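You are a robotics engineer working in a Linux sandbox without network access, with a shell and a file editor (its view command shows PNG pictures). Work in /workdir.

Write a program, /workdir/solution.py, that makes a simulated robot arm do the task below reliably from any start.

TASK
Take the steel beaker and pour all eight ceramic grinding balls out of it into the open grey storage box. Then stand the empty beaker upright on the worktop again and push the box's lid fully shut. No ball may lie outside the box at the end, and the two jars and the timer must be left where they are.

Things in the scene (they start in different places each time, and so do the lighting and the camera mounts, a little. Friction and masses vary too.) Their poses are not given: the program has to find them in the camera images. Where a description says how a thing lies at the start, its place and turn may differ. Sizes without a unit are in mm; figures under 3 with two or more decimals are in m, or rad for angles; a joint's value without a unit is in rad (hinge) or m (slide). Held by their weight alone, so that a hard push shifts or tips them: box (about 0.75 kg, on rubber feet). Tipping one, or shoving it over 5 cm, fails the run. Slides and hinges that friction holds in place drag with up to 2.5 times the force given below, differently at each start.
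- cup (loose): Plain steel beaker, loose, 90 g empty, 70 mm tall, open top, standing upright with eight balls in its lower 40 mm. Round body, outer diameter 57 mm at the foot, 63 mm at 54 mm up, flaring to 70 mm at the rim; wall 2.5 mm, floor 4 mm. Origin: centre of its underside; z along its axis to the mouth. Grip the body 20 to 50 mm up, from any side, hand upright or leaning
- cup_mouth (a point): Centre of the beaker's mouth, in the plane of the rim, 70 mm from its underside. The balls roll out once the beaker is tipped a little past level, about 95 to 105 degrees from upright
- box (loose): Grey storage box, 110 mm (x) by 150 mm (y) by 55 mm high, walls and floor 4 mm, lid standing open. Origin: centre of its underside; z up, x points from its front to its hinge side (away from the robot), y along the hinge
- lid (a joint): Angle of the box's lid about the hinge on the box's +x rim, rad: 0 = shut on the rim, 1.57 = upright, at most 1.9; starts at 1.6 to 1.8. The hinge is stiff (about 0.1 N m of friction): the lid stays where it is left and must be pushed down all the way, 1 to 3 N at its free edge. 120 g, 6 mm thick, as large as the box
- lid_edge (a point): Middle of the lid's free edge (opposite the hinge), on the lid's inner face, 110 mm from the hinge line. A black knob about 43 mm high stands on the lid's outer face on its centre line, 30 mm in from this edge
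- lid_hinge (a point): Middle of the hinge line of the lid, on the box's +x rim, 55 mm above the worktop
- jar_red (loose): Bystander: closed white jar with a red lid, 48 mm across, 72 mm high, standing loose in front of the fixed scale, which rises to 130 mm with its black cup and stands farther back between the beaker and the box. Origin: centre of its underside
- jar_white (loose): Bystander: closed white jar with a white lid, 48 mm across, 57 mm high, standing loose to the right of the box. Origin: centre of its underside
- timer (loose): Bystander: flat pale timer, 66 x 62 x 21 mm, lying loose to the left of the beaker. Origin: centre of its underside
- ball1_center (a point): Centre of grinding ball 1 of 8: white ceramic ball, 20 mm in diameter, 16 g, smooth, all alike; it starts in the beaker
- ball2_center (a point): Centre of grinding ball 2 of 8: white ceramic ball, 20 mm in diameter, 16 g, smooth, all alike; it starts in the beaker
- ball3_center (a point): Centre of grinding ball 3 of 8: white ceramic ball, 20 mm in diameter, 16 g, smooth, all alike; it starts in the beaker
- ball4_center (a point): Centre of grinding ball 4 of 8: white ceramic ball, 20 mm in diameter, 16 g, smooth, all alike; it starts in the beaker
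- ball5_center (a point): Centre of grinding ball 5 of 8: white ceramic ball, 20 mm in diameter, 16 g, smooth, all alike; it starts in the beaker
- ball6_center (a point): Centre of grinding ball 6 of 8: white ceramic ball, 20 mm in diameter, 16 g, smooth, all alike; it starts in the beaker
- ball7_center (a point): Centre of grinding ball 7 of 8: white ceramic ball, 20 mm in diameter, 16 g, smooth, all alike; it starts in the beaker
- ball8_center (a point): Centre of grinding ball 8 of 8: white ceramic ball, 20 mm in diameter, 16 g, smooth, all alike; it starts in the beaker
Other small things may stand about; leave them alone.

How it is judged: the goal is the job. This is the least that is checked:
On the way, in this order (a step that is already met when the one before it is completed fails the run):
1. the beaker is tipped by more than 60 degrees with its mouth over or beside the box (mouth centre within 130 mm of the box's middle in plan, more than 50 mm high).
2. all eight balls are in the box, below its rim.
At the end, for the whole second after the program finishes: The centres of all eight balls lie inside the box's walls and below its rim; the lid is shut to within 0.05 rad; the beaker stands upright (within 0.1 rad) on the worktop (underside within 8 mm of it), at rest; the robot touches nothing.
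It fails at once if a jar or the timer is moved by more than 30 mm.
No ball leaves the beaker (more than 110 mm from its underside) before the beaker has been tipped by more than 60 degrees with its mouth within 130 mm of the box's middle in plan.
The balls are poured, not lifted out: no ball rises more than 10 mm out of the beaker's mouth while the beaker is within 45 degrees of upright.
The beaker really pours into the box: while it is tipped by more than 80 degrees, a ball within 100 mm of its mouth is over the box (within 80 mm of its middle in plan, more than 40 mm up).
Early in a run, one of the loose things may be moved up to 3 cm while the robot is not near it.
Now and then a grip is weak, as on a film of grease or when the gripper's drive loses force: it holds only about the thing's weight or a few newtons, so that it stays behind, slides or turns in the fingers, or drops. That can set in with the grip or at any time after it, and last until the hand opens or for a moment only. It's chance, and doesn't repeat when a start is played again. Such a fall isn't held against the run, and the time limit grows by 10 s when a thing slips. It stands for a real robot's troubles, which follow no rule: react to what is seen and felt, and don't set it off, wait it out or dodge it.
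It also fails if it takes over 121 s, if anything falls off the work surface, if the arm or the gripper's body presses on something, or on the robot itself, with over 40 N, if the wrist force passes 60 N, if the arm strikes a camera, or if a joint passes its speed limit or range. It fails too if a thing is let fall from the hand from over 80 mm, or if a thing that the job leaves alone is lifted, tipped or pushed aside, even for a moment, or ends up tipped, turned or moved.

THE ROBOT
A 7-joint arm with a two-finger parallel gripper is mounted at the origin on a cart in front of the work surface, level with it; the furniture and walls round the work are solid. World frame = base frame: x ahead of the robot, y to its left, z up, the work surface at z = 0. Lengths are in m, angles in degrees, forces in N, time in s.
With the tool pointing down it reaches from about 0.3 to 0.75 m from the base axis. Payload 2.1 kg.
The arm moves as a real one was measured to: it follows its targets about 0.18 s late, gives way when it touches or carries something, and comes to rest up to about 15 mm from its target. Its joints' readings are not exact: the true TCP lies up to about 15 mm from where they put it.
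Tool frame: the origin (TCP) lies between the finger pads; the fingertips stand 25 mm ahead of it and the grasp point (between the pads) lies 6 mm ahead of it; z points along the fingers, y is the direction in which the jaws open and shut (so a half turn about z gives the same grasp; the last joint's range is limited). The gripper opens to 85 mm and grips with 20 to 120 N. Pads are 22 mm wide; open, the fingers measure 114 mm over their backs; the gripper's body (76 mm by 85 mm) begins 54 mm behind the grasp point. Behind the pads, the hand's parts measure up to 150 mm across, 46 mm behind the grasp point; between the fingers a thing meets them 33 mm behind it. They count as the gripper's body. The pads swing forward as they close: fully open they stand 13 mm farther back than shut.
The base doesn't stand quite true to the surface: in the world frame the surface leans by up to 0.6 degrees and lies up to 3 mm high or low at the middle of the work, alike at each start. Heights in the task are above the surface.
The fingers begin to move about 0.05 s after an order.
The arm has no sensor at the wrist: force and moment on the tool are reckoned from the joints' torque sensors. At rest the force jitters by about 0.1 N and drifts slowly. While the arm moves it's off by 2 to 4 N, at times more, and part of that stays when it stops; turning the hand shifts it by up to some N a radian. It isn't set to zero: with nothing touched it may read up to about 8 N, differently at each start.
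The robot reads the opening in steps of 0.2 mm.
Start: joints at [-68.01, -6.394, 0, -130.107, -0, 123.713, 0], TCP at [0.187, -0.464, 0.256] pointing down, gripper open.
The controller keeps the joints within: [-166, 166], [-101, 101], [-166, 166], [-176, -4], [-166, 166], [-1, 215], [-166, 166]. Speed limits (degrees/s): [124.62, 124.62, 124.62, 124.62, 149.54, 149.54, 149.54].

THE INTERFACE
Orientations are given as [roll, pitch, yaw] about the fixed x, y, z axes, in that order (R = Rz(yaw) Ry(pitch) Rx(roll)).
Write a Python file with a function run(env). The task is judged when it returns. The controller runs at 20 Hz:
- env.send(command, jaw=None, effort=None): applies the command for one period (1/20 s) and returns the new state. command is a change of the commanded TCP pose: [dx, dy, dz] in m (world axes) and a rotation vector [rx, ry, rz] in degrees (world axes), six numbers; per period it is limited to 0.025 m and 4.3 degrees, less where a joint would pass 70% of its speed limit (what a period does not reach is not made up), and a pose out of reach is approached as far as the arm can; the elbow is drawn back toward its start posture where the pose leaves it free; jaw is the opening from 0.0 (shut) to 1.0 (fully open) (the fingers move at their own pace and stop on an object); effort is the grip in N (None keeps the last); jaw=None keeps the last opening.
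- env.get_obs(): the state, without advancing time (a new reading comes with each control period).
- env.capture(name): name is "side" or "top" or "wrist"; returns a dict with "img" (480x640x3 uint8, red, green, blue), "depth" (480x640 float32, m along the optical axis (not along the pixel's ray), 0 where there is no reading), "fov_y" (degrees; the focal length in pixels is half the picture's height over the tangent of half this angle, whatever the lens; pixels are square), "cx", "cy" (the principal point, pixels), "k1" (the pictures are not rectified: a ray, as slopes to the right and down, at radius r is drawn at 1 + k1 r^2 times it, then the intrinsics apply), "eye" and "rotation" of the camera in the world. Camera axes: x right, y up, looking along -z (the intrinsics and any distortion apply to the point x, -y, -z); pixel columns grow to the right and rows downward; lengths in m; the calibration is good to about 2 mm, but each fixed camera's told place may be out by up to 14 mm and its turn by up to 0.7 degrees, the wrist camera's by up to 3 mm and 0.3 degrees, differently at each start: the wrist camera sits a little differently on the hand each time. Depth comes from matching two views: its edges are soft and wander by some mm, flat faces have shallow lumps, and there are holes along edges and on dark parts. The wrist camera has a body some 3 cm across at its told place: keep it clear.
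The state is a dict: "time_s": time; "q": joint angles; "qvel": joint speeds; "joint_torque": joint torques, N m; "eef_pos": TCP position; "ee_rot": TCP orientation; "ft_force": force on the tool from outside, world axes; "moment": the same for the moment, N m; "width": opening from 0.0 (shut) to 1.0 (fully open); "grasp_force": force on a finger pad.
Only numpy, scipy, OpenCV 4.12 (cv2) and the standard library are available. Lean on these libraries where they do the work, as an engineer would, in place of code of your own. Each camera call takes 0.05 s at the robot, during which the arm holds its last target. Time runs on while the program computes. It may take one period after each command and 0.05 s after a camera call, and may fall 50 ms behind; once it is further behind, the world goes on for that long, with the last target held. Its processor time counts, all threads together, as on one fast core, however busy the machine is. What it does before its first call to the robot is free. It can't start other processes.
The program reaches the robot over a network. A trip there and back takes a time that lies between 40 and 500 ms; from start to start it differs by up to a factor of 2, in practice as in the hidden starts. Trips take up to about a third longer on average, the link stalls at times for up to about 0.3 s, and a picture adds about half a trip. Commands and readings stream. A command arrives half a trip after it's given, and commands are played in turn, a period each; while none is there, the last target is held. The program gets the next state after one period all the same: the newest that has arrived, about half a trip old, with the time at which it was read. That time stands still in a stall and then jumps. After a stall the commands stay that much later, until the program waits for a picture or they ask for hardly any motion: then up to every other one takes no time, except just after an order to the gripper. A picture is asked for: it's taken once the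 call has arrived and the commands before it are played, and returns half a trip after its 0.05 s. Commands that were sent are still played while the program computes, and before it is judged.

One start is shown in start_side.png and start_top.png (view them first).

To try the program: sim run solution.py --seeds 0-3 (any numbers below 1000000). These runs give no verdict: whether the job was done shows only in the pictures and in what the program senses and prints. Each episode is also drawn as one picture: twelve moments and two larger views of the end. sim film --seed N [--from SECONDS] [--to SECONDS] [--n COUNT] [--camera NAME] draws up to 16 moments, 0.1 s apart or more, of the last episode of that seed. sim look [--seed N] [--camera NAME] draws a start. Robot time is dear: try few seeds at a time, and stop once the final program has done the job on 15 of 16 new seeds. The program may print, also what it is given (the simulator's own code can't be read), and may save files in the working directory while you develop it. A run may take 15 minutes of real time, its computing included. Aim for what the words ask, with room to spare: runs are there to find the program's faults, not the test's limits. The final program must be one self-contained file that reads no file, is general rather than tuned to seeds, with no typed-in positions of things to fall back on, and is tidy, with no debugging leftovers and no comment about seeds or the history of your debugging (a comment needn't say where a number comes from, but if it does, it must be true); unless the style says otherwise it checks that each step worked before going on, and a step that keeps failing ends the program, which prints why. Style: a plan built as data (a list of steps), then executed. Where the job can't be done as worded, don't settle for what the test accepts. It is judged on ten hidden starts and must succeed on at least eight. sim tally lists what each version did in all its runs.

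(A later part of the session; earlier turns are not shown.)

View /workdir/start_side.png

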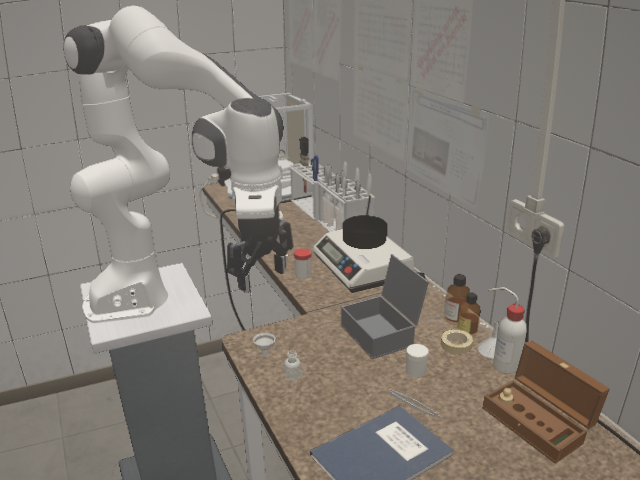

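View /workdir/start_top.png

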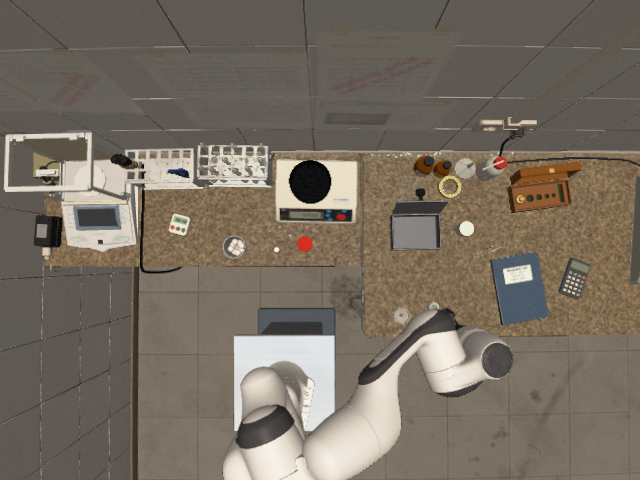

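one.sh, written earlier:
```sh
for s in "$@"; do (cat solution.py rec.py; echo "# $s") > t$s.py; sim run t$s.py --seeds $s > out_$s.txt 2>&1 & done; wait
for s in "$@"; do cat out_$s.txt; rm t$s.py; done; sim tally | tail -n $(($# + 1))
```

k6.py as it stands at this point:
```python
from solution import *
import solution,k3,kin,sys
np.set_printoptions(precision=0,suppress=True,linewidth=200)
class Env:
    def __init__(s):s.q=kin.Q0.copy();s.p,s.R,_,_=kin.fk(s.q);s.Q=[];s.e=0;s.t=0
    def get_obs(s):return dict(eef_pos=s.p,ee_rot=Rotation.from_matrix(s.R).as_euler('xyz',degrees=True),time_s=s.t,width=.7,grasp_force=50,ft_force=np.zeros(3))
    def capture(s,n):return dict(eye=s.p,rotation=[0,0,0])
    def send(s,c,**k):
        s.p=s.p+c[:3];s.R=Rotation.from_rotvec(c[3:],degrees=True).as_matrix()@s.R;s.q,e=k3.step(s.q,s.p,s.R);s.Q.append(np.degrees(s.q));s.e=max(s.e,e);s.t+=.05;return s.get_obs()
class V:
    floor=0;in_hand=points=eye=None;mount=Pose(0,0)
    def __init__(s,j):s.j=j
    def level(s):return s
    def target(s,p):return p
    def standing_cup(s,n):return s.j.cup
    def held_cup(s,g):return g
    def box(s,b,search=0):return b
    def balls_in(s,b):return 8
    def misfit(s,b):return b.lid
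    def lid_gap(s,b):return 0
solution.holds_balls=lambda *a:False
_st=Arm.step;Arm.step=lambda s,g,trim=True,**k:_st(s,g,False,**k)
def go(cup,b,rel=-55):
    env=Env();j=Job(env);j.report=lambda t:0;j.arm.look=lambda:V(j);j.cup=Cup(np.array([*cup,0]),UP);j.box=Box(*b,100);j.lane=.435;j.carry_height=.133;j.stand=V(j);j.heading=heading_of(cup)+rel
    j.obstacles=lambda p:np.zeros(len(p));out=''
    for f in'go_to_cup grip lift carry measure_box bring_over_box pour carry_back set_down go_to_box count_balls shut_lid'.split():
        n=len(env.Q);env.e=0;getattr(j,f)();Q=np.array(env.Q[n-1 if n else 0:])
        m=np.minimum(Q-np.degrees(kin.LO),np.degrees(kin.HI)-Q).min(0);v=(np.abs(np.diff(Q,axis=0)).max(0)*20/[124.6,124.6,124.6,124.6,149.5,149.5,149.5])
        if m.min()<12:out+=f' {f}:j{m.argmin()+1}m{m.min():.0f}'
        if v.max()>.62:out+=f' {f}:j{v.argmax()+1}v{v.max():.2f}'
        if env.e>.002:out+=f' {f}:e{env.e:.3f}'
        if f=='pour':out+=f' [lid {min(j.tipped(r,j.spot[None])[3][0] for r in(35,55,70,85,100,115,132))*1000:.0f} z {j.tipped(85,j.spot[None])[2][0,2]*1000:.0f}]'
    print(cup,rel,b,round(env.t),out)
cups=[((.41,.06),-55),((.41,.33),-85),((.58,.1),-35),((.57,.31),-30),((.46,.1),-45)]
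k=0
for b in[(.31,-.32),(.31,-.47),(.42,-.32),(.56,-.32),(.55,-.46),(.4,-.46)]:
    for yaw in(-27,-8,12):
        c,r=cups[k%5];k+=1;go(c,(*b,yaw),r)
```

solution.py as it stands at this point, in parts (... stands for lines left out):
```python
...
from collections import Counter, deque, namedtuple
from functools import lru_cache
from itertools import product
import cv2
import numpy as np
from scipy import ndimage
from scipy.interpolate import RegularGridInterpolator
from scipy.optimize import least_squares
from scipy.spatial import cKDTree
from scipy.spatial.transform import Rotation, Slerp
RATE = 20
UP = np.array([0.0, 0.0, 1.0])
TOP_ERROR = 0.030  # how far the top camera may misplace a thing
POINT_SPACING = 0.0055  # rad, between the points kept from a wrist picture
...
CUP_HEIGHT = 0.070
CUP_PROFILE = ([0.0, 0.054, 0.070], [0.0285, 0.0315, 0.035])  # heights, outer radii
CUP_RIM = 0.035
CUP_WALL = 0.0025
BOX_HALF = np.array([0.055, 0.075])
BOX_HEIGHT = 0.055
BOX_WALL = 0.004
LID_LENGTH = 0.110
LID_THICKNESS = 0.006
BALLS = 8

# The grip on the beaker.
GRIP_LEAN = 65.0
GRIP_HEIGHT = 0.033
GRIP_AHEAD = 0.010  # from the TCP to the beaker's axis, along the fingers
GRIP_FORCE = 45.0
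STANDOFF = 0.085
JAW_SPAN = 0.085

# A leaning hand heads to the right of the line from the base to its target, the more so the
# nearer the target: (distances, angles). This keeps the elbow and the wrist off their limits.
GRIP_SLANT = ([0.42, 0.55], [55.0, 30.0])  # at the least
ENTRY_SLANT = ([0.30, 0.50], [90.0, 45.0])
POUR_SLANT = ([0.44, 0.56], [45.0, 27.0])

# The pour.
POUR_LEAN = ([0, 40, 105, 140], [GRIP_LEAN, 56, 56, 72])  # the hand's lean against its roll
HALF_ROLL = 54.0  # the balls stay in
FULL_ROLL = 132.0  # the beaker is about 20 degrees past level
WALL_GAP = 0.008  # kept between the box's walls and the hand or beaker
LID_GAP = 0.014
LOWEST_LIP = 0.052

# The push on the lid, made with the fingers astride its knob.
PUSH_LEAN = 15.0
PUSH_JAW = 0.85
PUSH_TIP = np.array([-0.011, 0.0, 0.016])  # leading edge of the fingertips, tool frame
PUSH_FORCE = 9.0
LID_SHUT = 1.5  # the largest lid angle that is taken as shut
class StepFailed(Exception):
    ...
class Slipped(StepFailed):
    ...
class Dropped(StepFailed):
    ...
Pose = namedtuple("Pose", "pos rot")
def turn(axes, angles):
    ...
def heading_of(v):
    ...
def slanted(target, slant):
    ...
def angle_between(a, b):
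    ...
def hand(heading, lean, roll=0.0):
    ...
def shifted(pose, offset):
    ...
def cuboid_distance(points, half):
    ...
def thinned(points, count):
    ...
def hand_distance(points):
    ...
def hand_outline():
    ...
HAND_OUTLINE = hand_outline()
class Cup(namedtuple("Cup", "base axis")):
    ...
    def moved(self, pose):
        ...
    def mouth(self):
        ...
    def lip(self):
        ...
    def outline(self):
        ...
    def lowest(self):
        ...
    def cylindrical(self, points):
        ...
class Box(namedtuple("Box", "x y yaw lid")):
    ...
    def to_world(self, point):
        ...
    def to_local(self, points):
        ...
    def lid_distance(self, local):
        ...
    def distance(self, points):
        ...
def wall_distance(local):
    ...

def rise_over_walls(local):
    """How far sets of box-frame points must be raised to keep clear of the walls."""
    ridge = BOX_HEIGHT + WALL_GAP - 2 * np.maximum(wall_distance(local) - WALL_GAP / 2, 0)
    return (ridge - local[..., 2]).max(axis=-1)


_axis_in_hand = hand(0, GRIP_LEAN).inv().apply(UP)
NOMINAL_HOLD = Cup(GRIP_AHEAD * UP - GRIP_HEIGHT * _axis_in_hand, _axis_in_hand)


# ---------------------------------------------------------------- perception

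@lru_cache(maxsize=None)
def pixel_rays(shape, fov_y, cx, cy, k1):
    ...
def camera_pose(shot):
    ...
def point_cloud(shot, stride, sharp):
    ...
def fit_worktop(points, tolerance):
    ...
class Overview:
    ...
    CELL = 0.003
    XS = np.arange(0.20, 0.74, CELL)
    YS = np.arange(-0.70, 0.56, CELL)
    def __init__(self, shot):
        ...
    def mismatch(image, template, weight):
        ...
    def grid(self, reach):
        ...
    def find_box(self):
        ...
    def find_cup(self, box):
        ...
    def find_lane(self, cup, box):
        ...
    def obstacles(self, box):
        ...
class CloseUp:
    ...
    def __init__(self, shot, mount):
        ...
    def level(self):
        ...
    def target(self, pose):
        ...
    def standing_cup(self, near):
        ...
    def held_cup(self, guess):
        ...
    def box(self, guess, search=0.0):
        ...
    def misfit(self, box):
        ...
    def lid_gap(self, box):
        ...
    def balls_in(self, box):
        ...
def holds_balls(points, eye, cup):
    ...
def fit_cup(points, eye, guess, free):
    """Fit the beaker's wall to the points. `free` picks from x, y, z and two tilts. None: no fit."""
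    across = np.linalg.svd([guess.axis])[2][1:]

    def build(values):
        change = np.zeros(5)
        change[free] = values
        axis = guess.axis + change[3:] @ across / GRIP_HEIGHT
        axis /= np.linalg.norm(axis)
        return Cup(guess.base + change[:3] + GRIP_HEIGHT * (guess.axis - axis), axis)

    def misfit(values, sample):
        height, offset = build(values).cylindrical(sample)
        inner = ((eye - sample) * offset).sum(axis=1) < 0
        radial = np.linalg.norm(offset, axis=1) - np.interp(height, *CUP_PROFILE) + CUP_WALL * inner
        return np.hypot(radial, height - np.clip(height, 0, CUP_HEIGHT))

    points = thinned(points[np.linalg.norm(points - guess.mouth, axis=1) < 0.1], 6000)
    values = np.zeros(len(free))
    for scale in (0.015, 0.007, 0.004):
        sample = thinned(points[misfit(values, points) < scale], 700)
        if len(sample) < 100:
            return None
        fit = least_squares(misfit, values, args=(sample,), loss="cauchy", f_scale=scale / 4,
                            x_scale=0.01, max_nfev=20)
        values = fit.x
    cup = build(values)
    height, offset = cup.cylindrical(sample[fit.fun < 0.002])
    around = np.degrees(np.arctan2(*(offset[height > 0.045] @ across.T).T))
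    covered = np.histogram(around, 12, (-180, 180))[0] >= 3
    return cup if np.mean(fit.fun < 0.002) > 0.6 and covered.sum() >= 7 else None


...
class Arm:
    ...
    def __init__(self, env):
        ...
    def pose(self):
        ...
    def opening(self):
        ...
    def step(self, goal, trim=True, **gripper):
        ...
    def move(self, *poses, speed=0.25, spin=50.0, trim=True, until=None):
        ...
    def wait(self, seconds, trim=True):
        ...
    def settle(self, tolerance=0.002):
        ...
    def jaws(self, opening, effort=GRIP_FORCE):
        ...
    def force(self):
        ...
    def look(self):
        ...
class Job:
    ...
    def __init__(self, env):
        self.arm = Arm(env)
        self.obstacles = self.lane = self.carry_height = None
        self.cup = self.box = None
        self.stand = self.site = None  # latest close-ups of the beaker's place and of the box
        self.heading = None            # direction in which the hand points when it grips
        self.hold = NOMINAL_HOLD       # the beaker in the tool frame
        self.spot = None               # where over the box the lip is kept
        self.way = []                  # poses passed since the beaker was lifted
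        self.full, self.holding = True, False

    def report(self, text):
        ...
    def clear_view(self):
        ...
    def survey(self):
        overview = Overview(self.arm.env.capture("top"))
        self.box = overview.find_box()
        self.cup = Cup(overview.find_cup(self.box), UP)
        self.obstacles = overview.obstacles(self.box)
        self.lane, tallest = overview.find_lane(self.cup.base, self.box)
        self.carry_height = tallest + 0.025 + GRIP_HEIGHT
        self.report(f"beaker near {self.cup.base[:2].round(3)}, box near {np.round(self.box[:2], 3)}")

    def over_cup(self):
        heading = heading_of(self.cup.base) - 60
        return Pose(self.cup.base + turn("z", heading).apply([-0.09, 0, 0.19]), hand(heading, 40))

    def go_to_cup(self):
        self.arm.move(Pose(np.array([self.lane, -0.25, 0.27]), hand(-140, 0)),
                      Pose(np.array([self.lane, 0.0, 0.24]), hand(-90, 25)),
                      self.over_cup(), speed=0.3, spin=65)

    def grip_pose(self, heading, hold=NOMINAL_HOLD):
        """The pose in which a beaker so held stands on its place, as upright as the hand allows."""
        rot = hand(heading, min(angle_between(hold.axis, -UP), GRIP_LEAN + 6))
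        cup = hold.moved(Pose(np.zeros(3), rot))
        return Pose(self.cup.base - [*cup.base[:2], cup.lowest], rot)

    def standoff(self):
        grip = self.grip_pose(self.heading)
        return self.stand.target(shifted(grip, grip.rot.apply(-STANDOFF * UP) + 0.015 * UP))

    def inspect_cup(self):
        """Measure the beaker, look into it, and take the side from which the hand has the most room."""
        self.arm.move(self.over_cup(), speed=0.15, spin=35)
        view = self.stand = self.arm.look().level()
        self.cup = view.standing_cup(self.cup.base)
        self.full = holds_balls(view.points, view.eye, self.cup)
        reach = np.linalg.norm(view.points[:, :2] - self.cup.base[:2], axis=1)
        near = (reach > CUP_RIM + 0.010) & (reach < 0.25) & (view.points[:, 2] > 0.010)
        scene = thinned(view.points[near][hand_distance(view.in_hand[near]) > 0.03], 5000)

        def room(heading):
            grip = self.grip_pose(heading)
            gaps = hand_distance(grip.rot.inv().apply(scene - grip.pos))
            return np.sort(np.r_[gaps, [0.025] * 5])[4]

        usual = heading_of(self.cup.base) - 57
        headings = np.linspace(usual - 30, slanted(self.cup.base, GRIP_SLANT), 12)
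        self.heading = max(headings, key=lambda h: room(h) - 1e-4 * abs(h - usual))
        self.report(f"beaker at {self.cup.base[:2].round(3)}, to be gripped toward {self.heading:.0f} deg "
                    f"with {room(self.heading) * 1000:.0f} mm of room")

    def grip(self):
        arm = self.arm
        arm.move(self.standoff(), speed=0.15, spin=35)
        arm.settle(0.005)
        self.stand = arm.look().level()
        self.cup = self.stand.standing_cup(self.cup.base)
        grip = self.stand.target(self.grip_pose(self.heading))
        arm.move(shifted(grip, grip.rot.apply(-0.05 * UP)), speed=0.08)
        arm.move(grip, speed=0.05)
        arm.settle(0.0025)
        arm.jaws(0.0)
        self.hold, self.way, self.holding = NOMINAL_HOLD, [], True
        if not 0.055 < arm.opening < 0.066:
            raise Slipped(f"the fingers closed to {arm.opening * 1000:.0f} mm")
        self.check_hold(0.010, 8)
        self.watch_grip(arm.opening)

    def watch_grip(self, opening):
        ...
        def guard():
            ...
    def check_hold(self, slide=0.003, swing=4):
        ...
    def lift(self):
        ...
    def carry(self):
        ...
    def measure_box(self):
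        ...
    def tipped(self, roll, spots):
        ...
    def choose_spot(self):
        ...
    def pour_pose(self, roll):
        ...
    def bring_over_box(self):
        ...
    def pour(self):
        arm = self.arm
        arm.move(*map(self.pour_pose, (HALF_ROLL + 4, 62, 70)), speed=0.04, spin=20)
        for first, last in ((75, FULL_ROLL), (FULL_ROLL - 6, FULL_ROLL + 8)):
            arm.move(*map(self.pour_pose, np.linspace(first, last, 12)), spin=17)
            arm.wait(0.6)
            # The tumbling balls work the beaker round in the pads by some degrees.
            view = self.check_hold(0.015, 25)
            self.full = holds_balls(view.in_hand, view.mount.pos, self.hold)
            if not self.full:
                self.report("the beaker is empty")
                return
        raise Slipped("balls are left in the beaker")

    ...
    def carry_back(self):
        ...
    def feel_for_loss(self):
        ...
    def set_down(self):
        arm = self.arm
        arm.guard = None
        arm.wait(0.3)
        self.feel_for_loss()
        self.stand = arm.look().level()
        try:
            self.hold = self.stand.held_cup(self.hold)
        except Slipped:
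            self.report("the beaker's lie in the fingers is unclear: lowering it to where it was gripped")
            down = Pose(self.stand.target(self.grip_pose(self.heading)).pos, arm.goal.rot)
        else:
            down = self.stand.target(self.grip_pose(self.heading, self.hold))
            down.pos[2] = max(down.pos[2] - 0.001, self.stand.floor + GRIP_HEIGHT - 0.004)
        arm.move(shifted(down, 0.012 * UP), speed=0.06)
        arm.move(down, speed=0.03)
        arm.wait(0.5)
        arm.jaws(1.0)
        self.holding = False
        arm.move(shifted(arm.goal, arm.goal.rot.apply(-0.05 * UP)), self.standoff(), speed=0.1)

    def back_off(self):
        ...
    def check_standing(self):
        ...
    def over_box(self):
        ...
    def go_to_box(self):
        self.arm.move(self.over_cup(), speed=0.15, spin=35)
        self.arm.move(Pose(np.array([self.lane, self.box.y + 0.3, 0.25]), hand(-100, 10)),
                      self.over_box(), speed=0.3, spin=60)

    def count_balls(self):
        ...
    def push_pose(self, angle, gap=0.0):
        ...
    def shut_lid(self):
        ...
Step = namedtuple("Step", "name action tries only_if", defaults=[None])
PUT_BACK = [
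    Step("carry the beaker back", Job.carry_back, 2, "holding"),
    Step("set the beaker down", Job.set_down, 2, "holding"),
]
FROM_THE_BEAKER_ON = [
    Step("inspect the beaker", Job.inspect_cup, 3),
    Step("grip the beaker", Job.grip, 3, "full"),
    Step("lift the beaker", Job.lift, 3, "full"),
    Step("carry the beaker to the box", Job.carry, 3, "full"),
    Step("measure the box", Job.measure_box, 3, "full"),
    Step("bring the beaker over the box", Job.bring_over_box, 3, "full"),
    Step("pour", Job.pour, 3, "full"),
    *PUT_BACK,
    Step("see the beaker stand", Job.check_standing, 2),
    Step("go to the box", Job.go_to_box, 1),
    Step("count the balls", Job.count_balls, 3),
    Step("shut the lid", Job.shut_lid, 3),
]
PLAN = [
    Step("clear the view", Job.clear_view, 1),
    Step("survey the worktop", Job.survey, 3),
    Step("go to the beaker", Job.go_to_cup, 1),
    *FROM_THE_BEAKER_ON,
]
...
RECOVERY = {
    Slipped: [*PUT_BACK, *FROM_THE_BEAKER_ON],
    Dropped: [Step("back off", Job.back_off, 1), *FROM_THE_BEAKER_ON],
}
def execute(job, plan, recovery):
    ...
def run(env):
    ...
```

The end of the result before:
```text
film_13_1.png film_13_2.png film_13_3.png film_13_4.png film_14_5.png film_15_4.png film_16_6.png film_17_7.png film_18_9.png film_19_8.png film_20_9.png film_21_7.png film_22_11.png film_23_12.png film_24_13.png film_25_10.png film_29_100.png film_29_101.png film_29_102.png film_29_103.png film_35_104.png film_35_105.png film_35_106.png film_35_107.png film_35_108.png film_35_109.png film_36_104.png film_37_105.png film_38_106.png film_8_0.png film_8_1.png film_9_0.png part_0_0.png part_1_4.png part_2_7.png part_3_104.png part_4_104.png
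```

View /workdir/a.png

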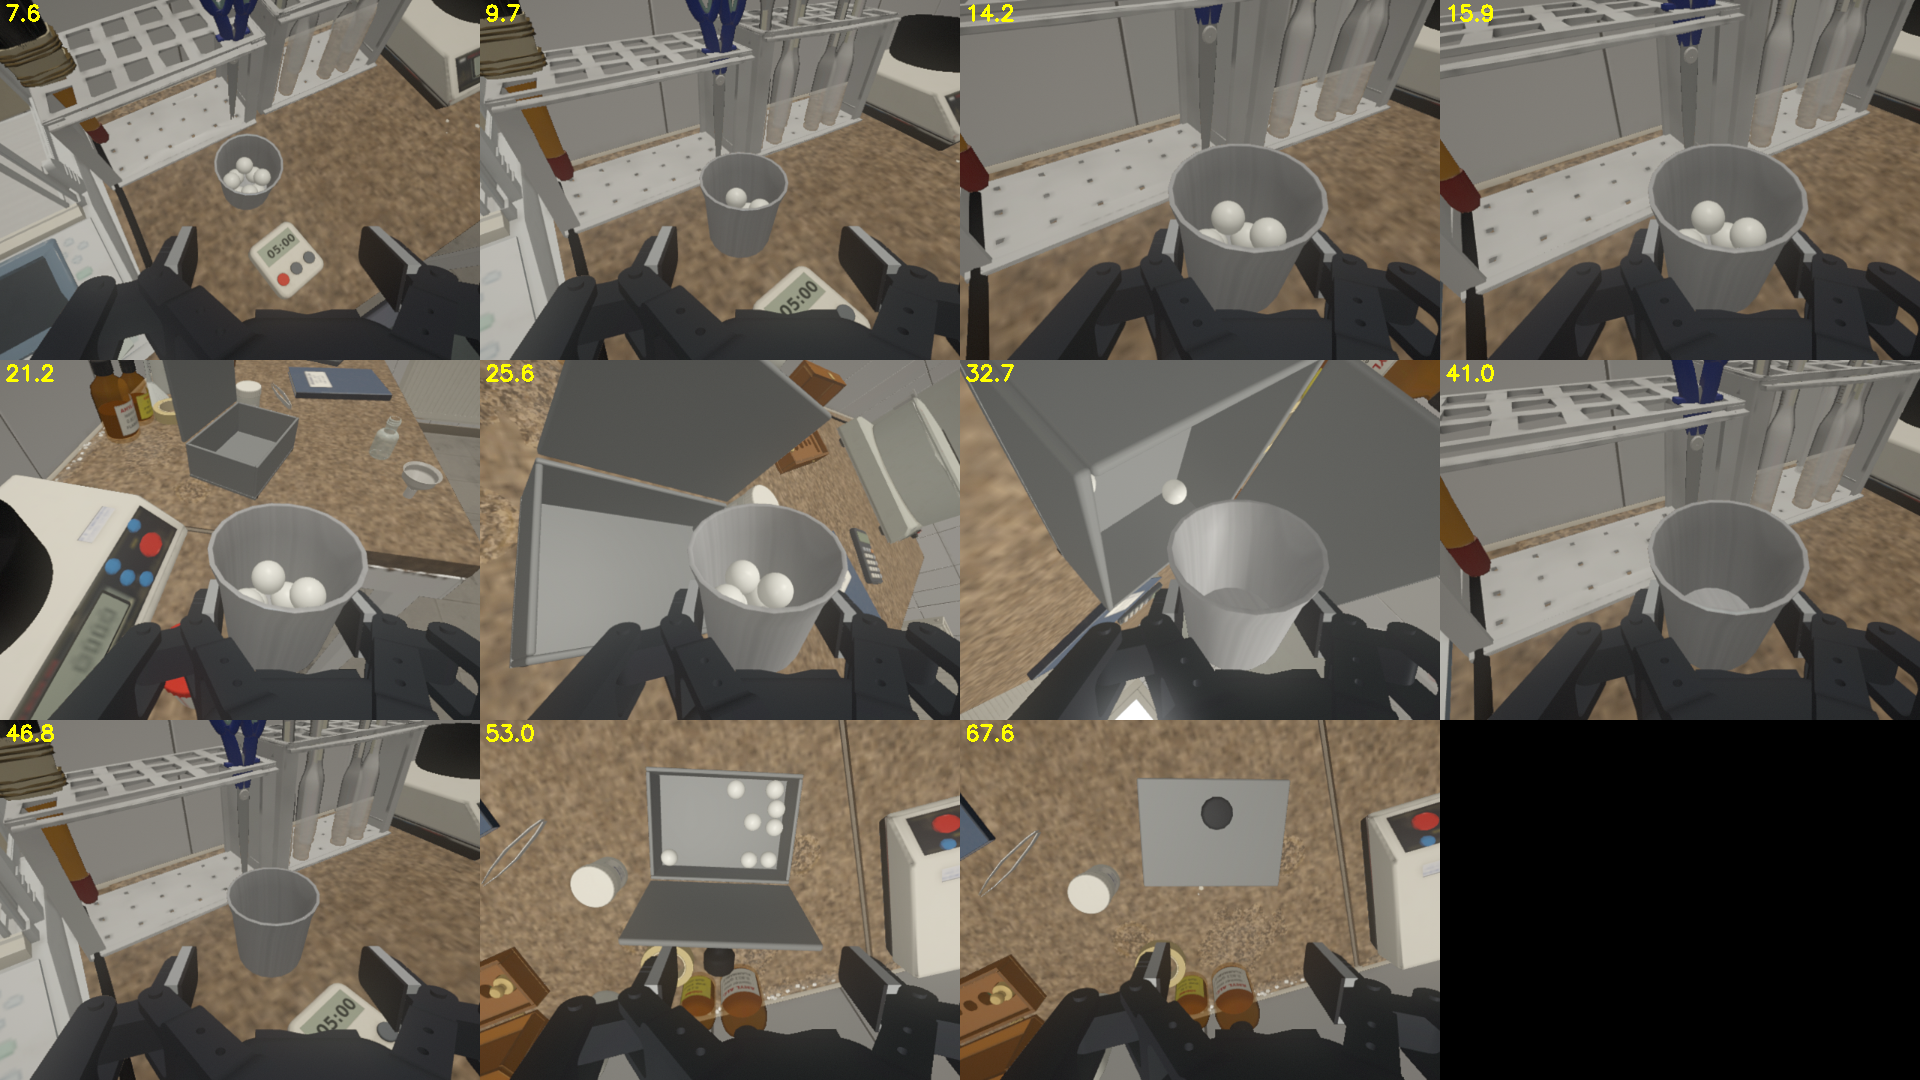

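```bash
cd /workdir; for s in 100 101 102 103 107 108 109; do sim film --seed $s --from 0 --to 200 --n 2 --camera top; done; python3 -c "
import cv2,glob
for f in sorted(glob.glob('pics/part_*_10[0-3789].png')): print(f,cv2.imread(f).shape)"; sim film --seed 101 --from 7 --to 23 --n 16 --camera wrist
```

```text
picture: /workdir/pics/part_5_100.png
picture: /workdir/pics/part_6_101.png
picture: /workdir/pics/part_7_102.png
picture: /workdir/pics/part_8_103.png
picture: /workdir/pics/part_9_107.png
picture: /workdir/pics/part_10_108.png
picture: /workdir/pics/part_11_109.png
pics/part_10_108.png (450, 1200, 3)
pics/part_11_109.png (450, 1200, 3)
pics/part_5_100.png (450, 1200, 3)
pics/part_6_101.png (450, 1200, 3)
pics/part_7_102.png (450, 1200, 3)
pics/part_8_103.png (450, 1200, 3)
pics/part_9_107.png (450, 1200, 3)
picture: /workdir/pics/part_12_101.png
```

```bash
cd /workdir; python3 -c "
import cv2,glob,numpy as np
R=[]
for f in sorted(glob.glob('pics/part_*_10[0-3789].png'),key=lambda f:f[-7:]):
    im=cv2.imread(f)
    if im.shape[0]!=450: continue
    a,b=im[130:330,110:500],im[130:330,710:1100];d=np.clip(cv2.absdiff(a,b).astype(int)*4,0,255).astype(np.uint8)
    r=cv2.resize(np.hstack([a,b,d]),None,fx=1.5,fy=1.5,interpolation=cv2.INTER_CUBIC);cv2.putText(r,f[-7:-4],(5,20),0,.7,(0,255,255),2);R.append(r)
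cv2.imwrite('a.png',np.vstack(R))"
```

View /workdir/a.png

View /workdir/pics/part_12_101.png

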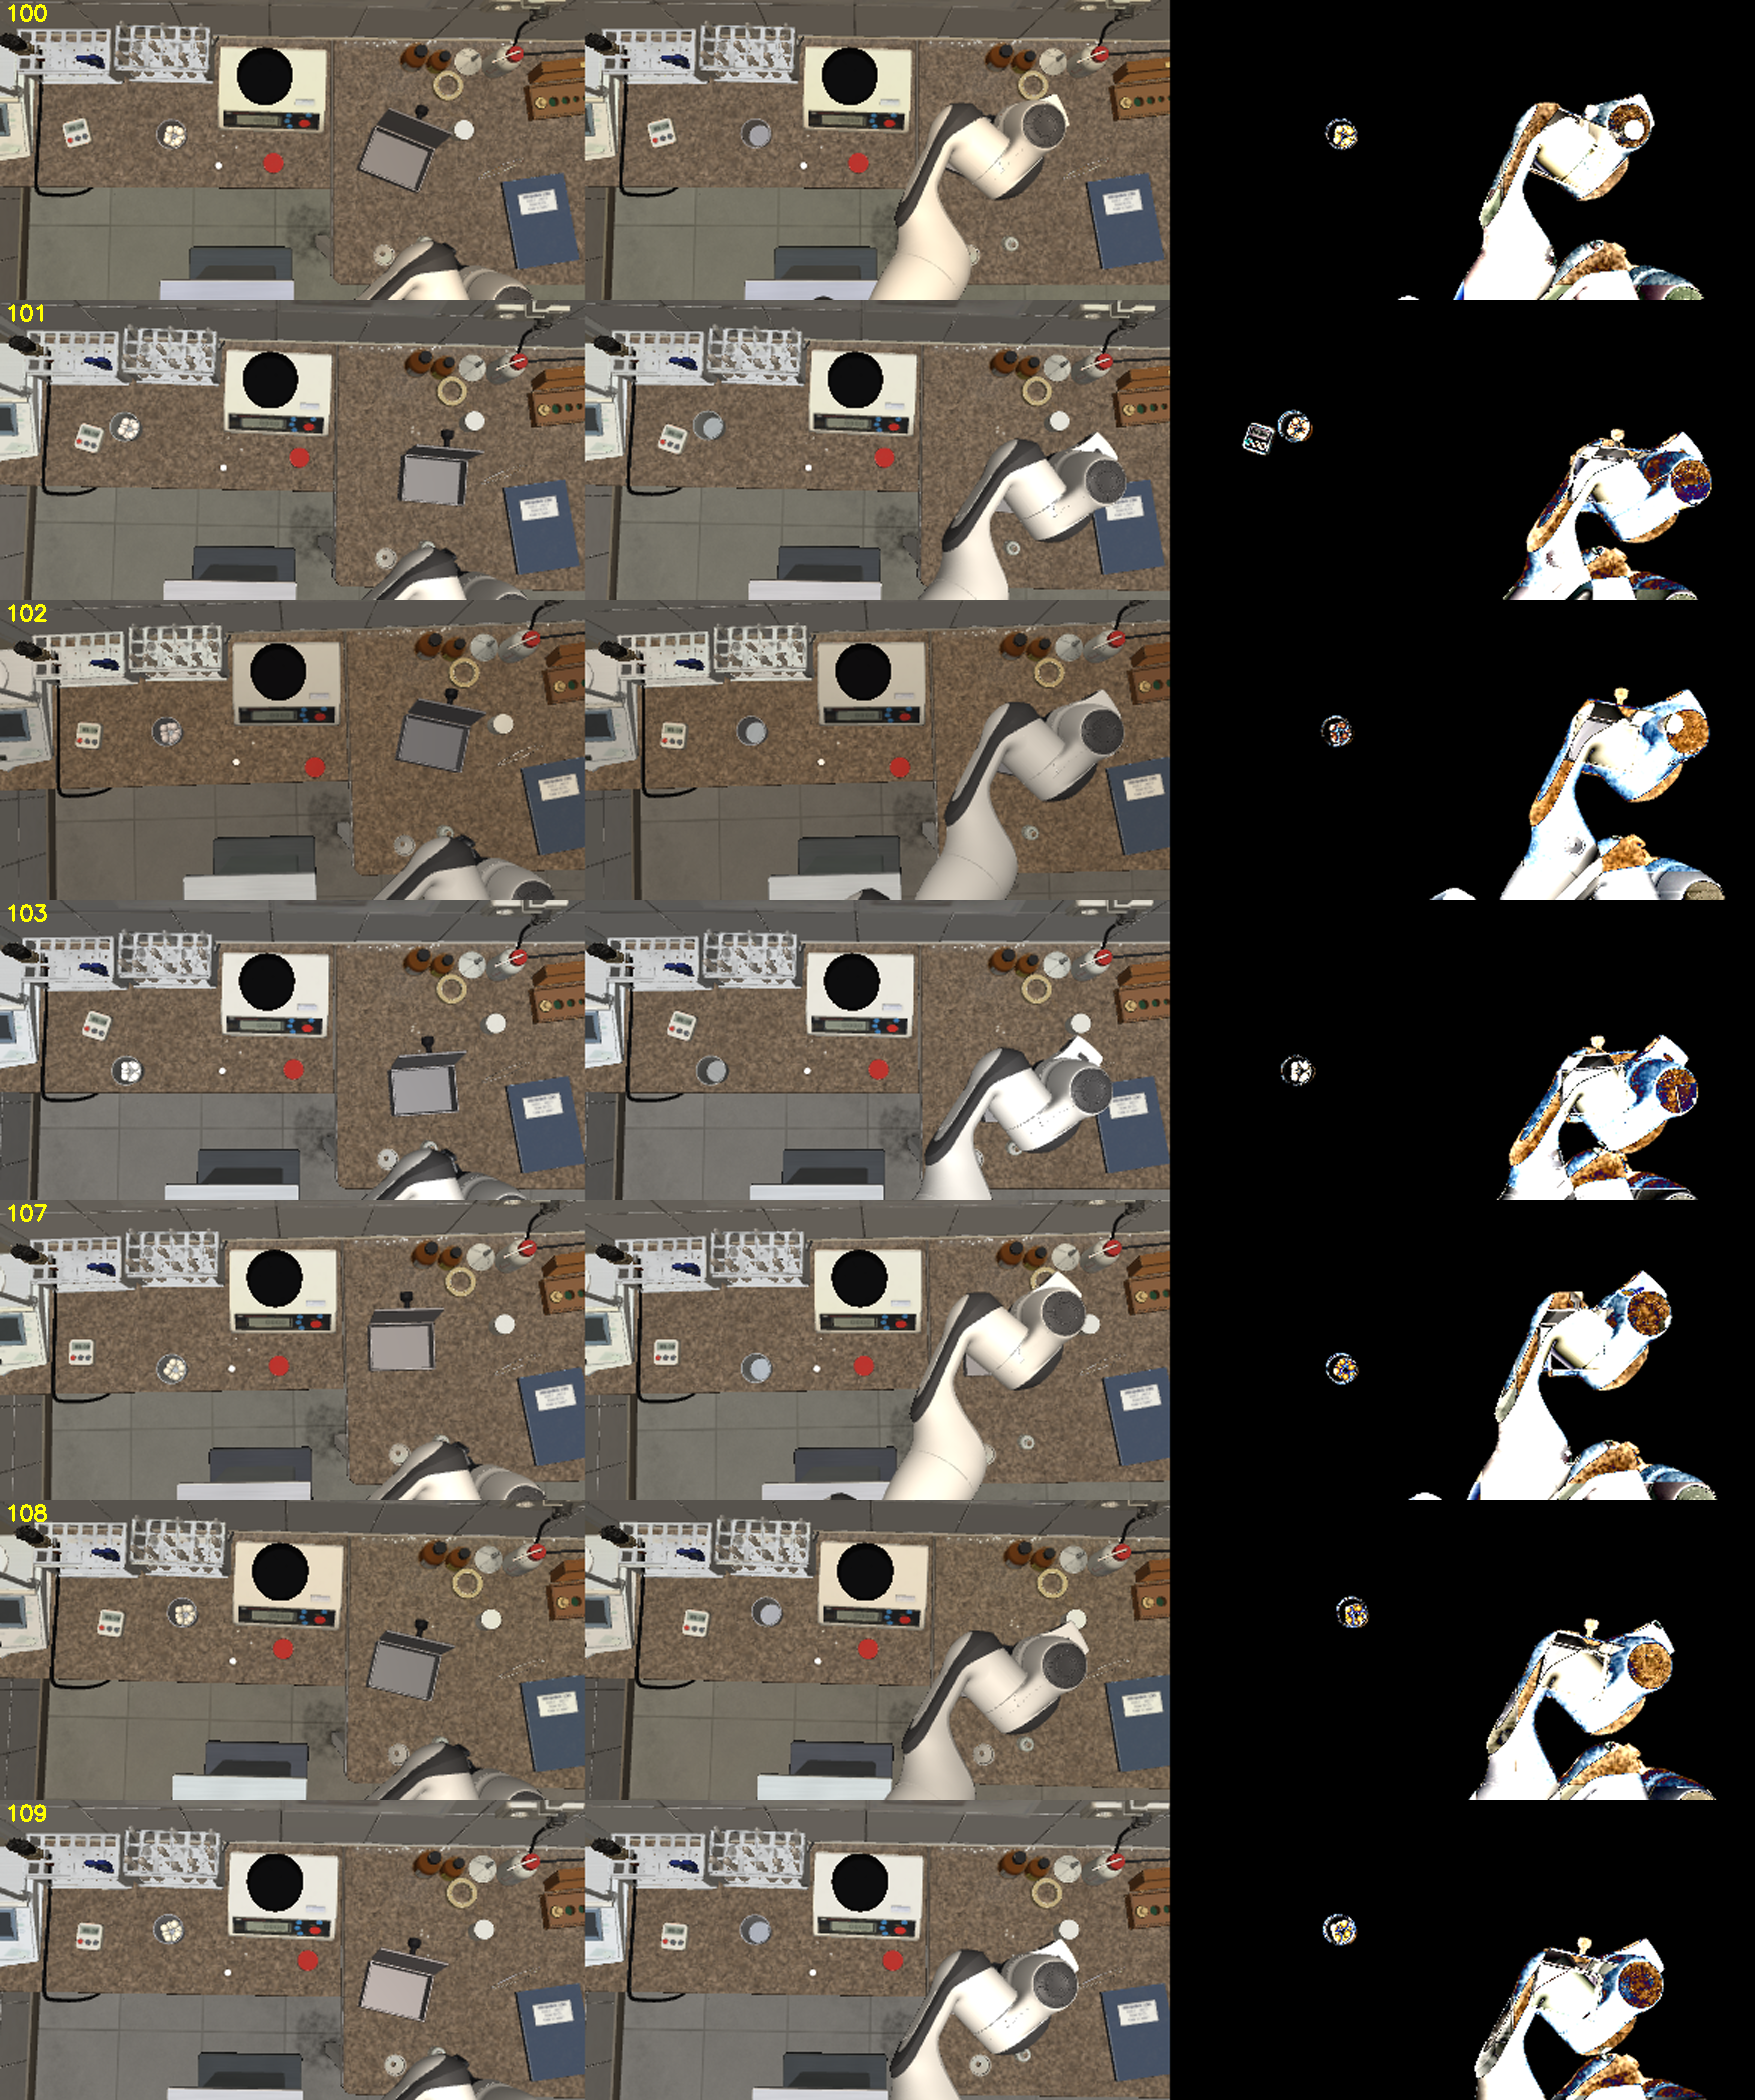

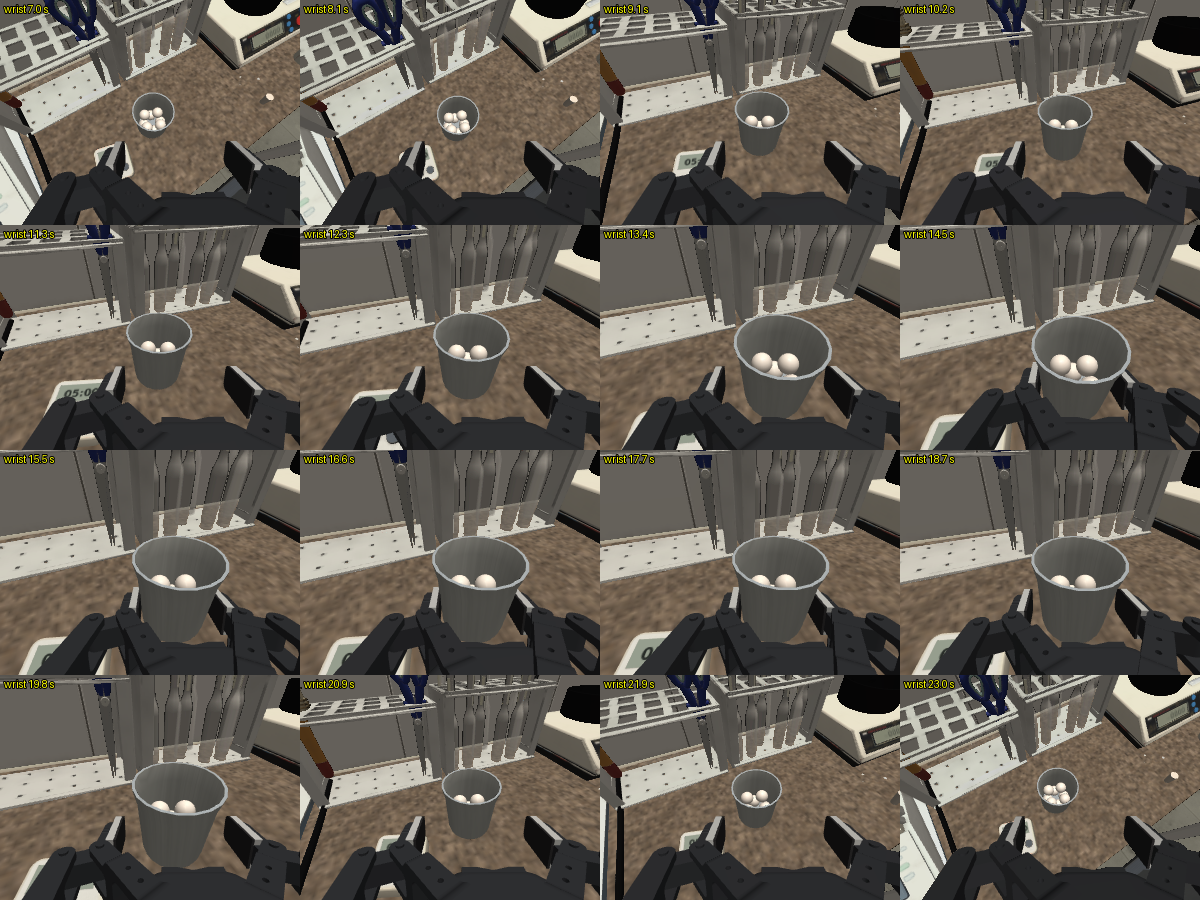

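```bash
cd /workdir; cp solution.py v17.py; cat > ed.py <<'E'
s=open('solution.py').read()
def rep(a,b):
    global s
    assert s.count(a)==1,a
    s=s.replace(a,b)
def between(a,b,new):
    global s
    i=s.index(a);j=s.index(b,i) if b else len(s);s=s[:i]+new+s[j:]
rep('GRIP_HEIGHT = 0.033\n','GRIP_HEIGHTS = (0.033, 0.036, 0.039)  # a low grip is steadier, a high one clears flat things\n')
between('_axis_in_hand = ','\n\n# -------','''def intended_hold(height):
    """The beaker in the tool frame, when gripped this far up."""
    axis = hand(0, GRIP_LEAN).inv().apply(UP)
    return Cup(GRIP_AHEAD * UP - height * axis, axis)
''')
rep('''    across = np.linalg.svd([guess.axis])[2][1:]

    def build''','''    across = np.linalg.svd([guess.axis])[2][1:]
    pivot = CUP_HEIGHT / 2

    def build''')
rep('@ across / GRIP_HEIGHT','@ across / pivot')
rep('GRIP_HEIGHT * (guess.axis - axis)','pivot * (guess.axis - axis)')
rep('''        self.hold = NOMINAL_HOLD       # the beaker in the tool frame
''','''        self.intended = None           # the beaker in the tool frame, as it is to be gripped
        self.hold = None               # the same, as last seen
''')
rep('tallest + 0.025 + GRIP_HEIGHT','tallest + 0.022 + max(GRIP_HEIGHTS)')
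rep('apply([-0.09, 0, 0.19]), hand(heading, 40))','apply([-0.11, 0, 0.20]), hand(heading, 20))')
rep('hand(-90, 25)','hand(-90, 15)')
rep('def grip_pose(self, heading, hold=NOMINAL_HOLD)','def grip_pose(self, heading, hold)')
rep('GRIP_LEAN + 6','GRIP_LEAN + 2')
rep('''        grip = self.grip_pose(self.heading)
        return''','''        grip = self.grip_pose(self.heading, self.intended)
        return''')
between('''        """Measure the beaker, look into it''','''        self.arm.move(self.over_cup''','''        """Measure the beaker, look into it, and choose the grip that leaves the hand enough room."""
''')
between('''        def room(heading)''','''    def grip(self)''','''        usual = heading_of(self.cup.base) - 57

        def room(heading, height):
            grip = self.grip_pose(heading, intended_hold(height))
            gaps = hand_distance(grip.rot.inv().apply(scene - grip.pos))
            return np.sort(np.r_[gaps, [0.025] * 5])[4]

        def merit(grip):
            gap = room(*grip)
            return min(gap, 0.012) + 0.3 * gap - 0.5 * grip[1] - 3e-5 * abs(grip[0] - usual)

        headings = np.linspace(usual - 30, slanted(self.cup.base, GRIP_SLANT), 12)
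        self.heading, height = max(product(headings, GRIP_HEIGHTS), key=merit)
        self.intended = intended_hold(height)
        self.report(f"beaker at {self.cup.base[:2].round(3)}: grip toward {self.heading:.0f} deg, "
                    f"{height * 1000:.0f} mm up, with {room(self.heading, height) * 1000:.0f} mm of room")

''')
rep('''        grip = self.stand.target(self.grip_pose(self.heading))
''','''        grip = self.stand.target(self.grip_pose(self.heading, self.intended))
''')
rep('self.holding = NOMINAL_HOLD, []','self.holding = self.intended, []')
rep('''        self.stand = arm.look().level()
        try:
''','''        self.stand = arm.look().level()
        gripped_at = self.stand.target(self.grip_pose(self.heading, self.intended)).pos
        try:
''')
rep('Pose(self.stand.target(self.grip_pose(self.heading)).pos, arm.goal.rot)','Pose(gripped_at, arm.goal.rot)')
rep('''            down.pos[2] = max(down.pos[2] - 0.001, self.stand.floor + GRIP_HEIGHT - 0.004)
''','''            # Below the grip's height the fingers could meet something; a beaker that has ridden
            # up slides down the rest as they open.
            down.pos[2] = max(down.pos[2], gripped_at[2]) - 0.001
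''')
rep('''        arm.move(*map(self.pour_pose, (HALF_ROLL + 4, 62, 70)), speed=0.04, spin=20)
        for first, last in ((75, FULL_ROLL),''','''        # Briskly until nearly level, where the lip is low; then slowly while the balls roll out.
        arm.move(*map(self.pour_pose, np.linspace(HALF_ROLL + 3, LEVEL_ROLL, 9)), speed=0.06, spin=36)
        for first, last in ((LEVEL_ROLL, FULL_ROLL),''')
rep('np.linspace(first, last, 12)), spin=17','np.linspace(first, last, 9)), spin=14')
rep('FULL_ROLL = 132.0','LEVEL_ROLL = 98.0  # the beaker is nearly level\nFULL_ROLL = 132.0')
open('solution.py','w').write(s)
E
python3 ed.py; grep -n "NOMINAL\|GRIP_HEIGHT\b" solution.py; sed -i 's/j.stand=V(j);/j.stand=V(j);j.intended=intended_hold(.033 if k%2 else .039);/' k6.py; python3 k6.py; sh one.sh 101 104
```

```text
(0.41, 0.06) -55 (0.31, -0.32, -27) 56  bring_over_box:j4m7 pour:j4m10 [lid 17 z 77] carry_back:j4m8
(0.41, 0.33) -85 (0.31, -0.32, -8) 58  bring_over_box:j4m7 pour:j4m10 [lid 38 z 74] carry_back:j4m7
(0.58, 0.1) -35 (0.31, -0.32, 12) 59  bring_over_box:j4m6 pour:j4m8 [lid 15 z 76] carry_back:j4m6
(0.57, 0.31) -30 (0.31, -0.47, -27) 61  [lid 18 z 75]
(0.46, 0.1) -45 (0.31, -0.47, -8) 57  [lid 32 z 78]
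(0.41, 0.06) -55 (0.31, -0.47, 12) 57  [lid 15 z 74]
(0.41, 0.33) -85 (0.42, -0.32, -27) 58  [lid 15 z 60]
(0.58, 0.1) -35 (0.42, -0.32, -8) 57  [lid 17 z 76]
(0.57, 0.31) -30 (0.42, -0.32, 12) 59  [lid 33 z 76]
(0.46, 0.1) -45 (0.56, -0.32, -27) 54  [lid 25 z 58]
(0.41, 0.06) -55 (0.56, -0.32, -8) 53  [lid 18 z 68]
(0.41, 0.33) -85 (0.56, -0.32, 12) 58  [lid 22 z 78]
(0.58, 0.1) -35 (0.55, -0.46, -27) 57  pour:j7m10 [lid 15 z 61] carry_back:j7m10
(0.57, 0.31) -30 (0.55, -0.46, -8) 60  pour:j7m11 [lid 17 z 76] carry_back:j7m10
(0.46, 0.1) -45 (0.55, -0.46, 12) 56  pour:j7m11 [lid 33 z 77] carry_back:j7m11
(0.41, 0.06) -55 (0.4, -0.46, -27) 55  [lid 18 z 70]
(0.41, 0.33) -85 (0.4, -0.46, -8) 60  [lid 37 z 75]
(0.58, 0.1) -35 (0.4, -0.46, 12) 58  [lid 28 z 74]
seed 101: ran (69.34 s, 0.63 s of it while the program computed)
  peaks (forces smoothed over 0.04 s; joint_speed as a share of its limit): {'wrist_N': 11.48, 'joint_speed': 0.52}
  printed:
    tag 0461
    [  1.9 s] beaker near [0.512 0.248], box near [ 0.407 -0.487]
    [  7.3 s] beaker at [0.515 0.25 ]: grip toward -14 deg, 33 mm up, with 12 mm of room
    [ 23.2 s] box at [ 0.384 -0.477], turned -1 deg
    [ 33.9 s] the beaker is empty
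    [ 48.0 s] beaker stands at [0.512 0.255]
    [ 54.7 s] 8 balls in the box, lid at 95 deg
    [ 67.4 s] lid at 0.2 deg
    [ 67.4 s] done
seed 101 drawn, picture: /workdir/pics/film_39_101.png
1 run
seed 104: ran (71.04 s, 0.57 s of it while the program computed)
  peaks (forces smoothed over 0.04 s; joint_speed as a share of its limit): {'wrist_N': 11.77, 'joint_speed': 0.51}
  printed:
    tag 4920
    [  1.9 s] beaker near [0.527 0.323], box near [ 0.473 -0.385]
    [  7.3 s] beaker at [0.548 0.318]: grip toward -47 deg, 39 mm up, with 10 mm of room
    [ 23.3 s] box at [ 0.467 -0.399], turned -19 deg
    [ 34.0 s] the beaker is empty
    [ 48.1 s] beaker stands at [0.549 0.324]
    [ 55.0 s] 8 balls in the box, lid at 96 deg
    [ 69.2 s] lid at 0.1 deg
    [ 69.2 s] done
seed 104 drawn, picture: /workdir/pics/film_40_104.png
1 run
version 21, t101.py: 1 runs, on seeds 101; peak wrist force 12 N, highest fall 66 mm, largest shift of a thing to be left alone 0 mm
version 22, t104.py: 1 runs, on seeds 104; peak wrist force 12 N, highest fall 56 mm, largest shift of a thing to be left alone 0 mm
The program as it stands hasn't run.
```

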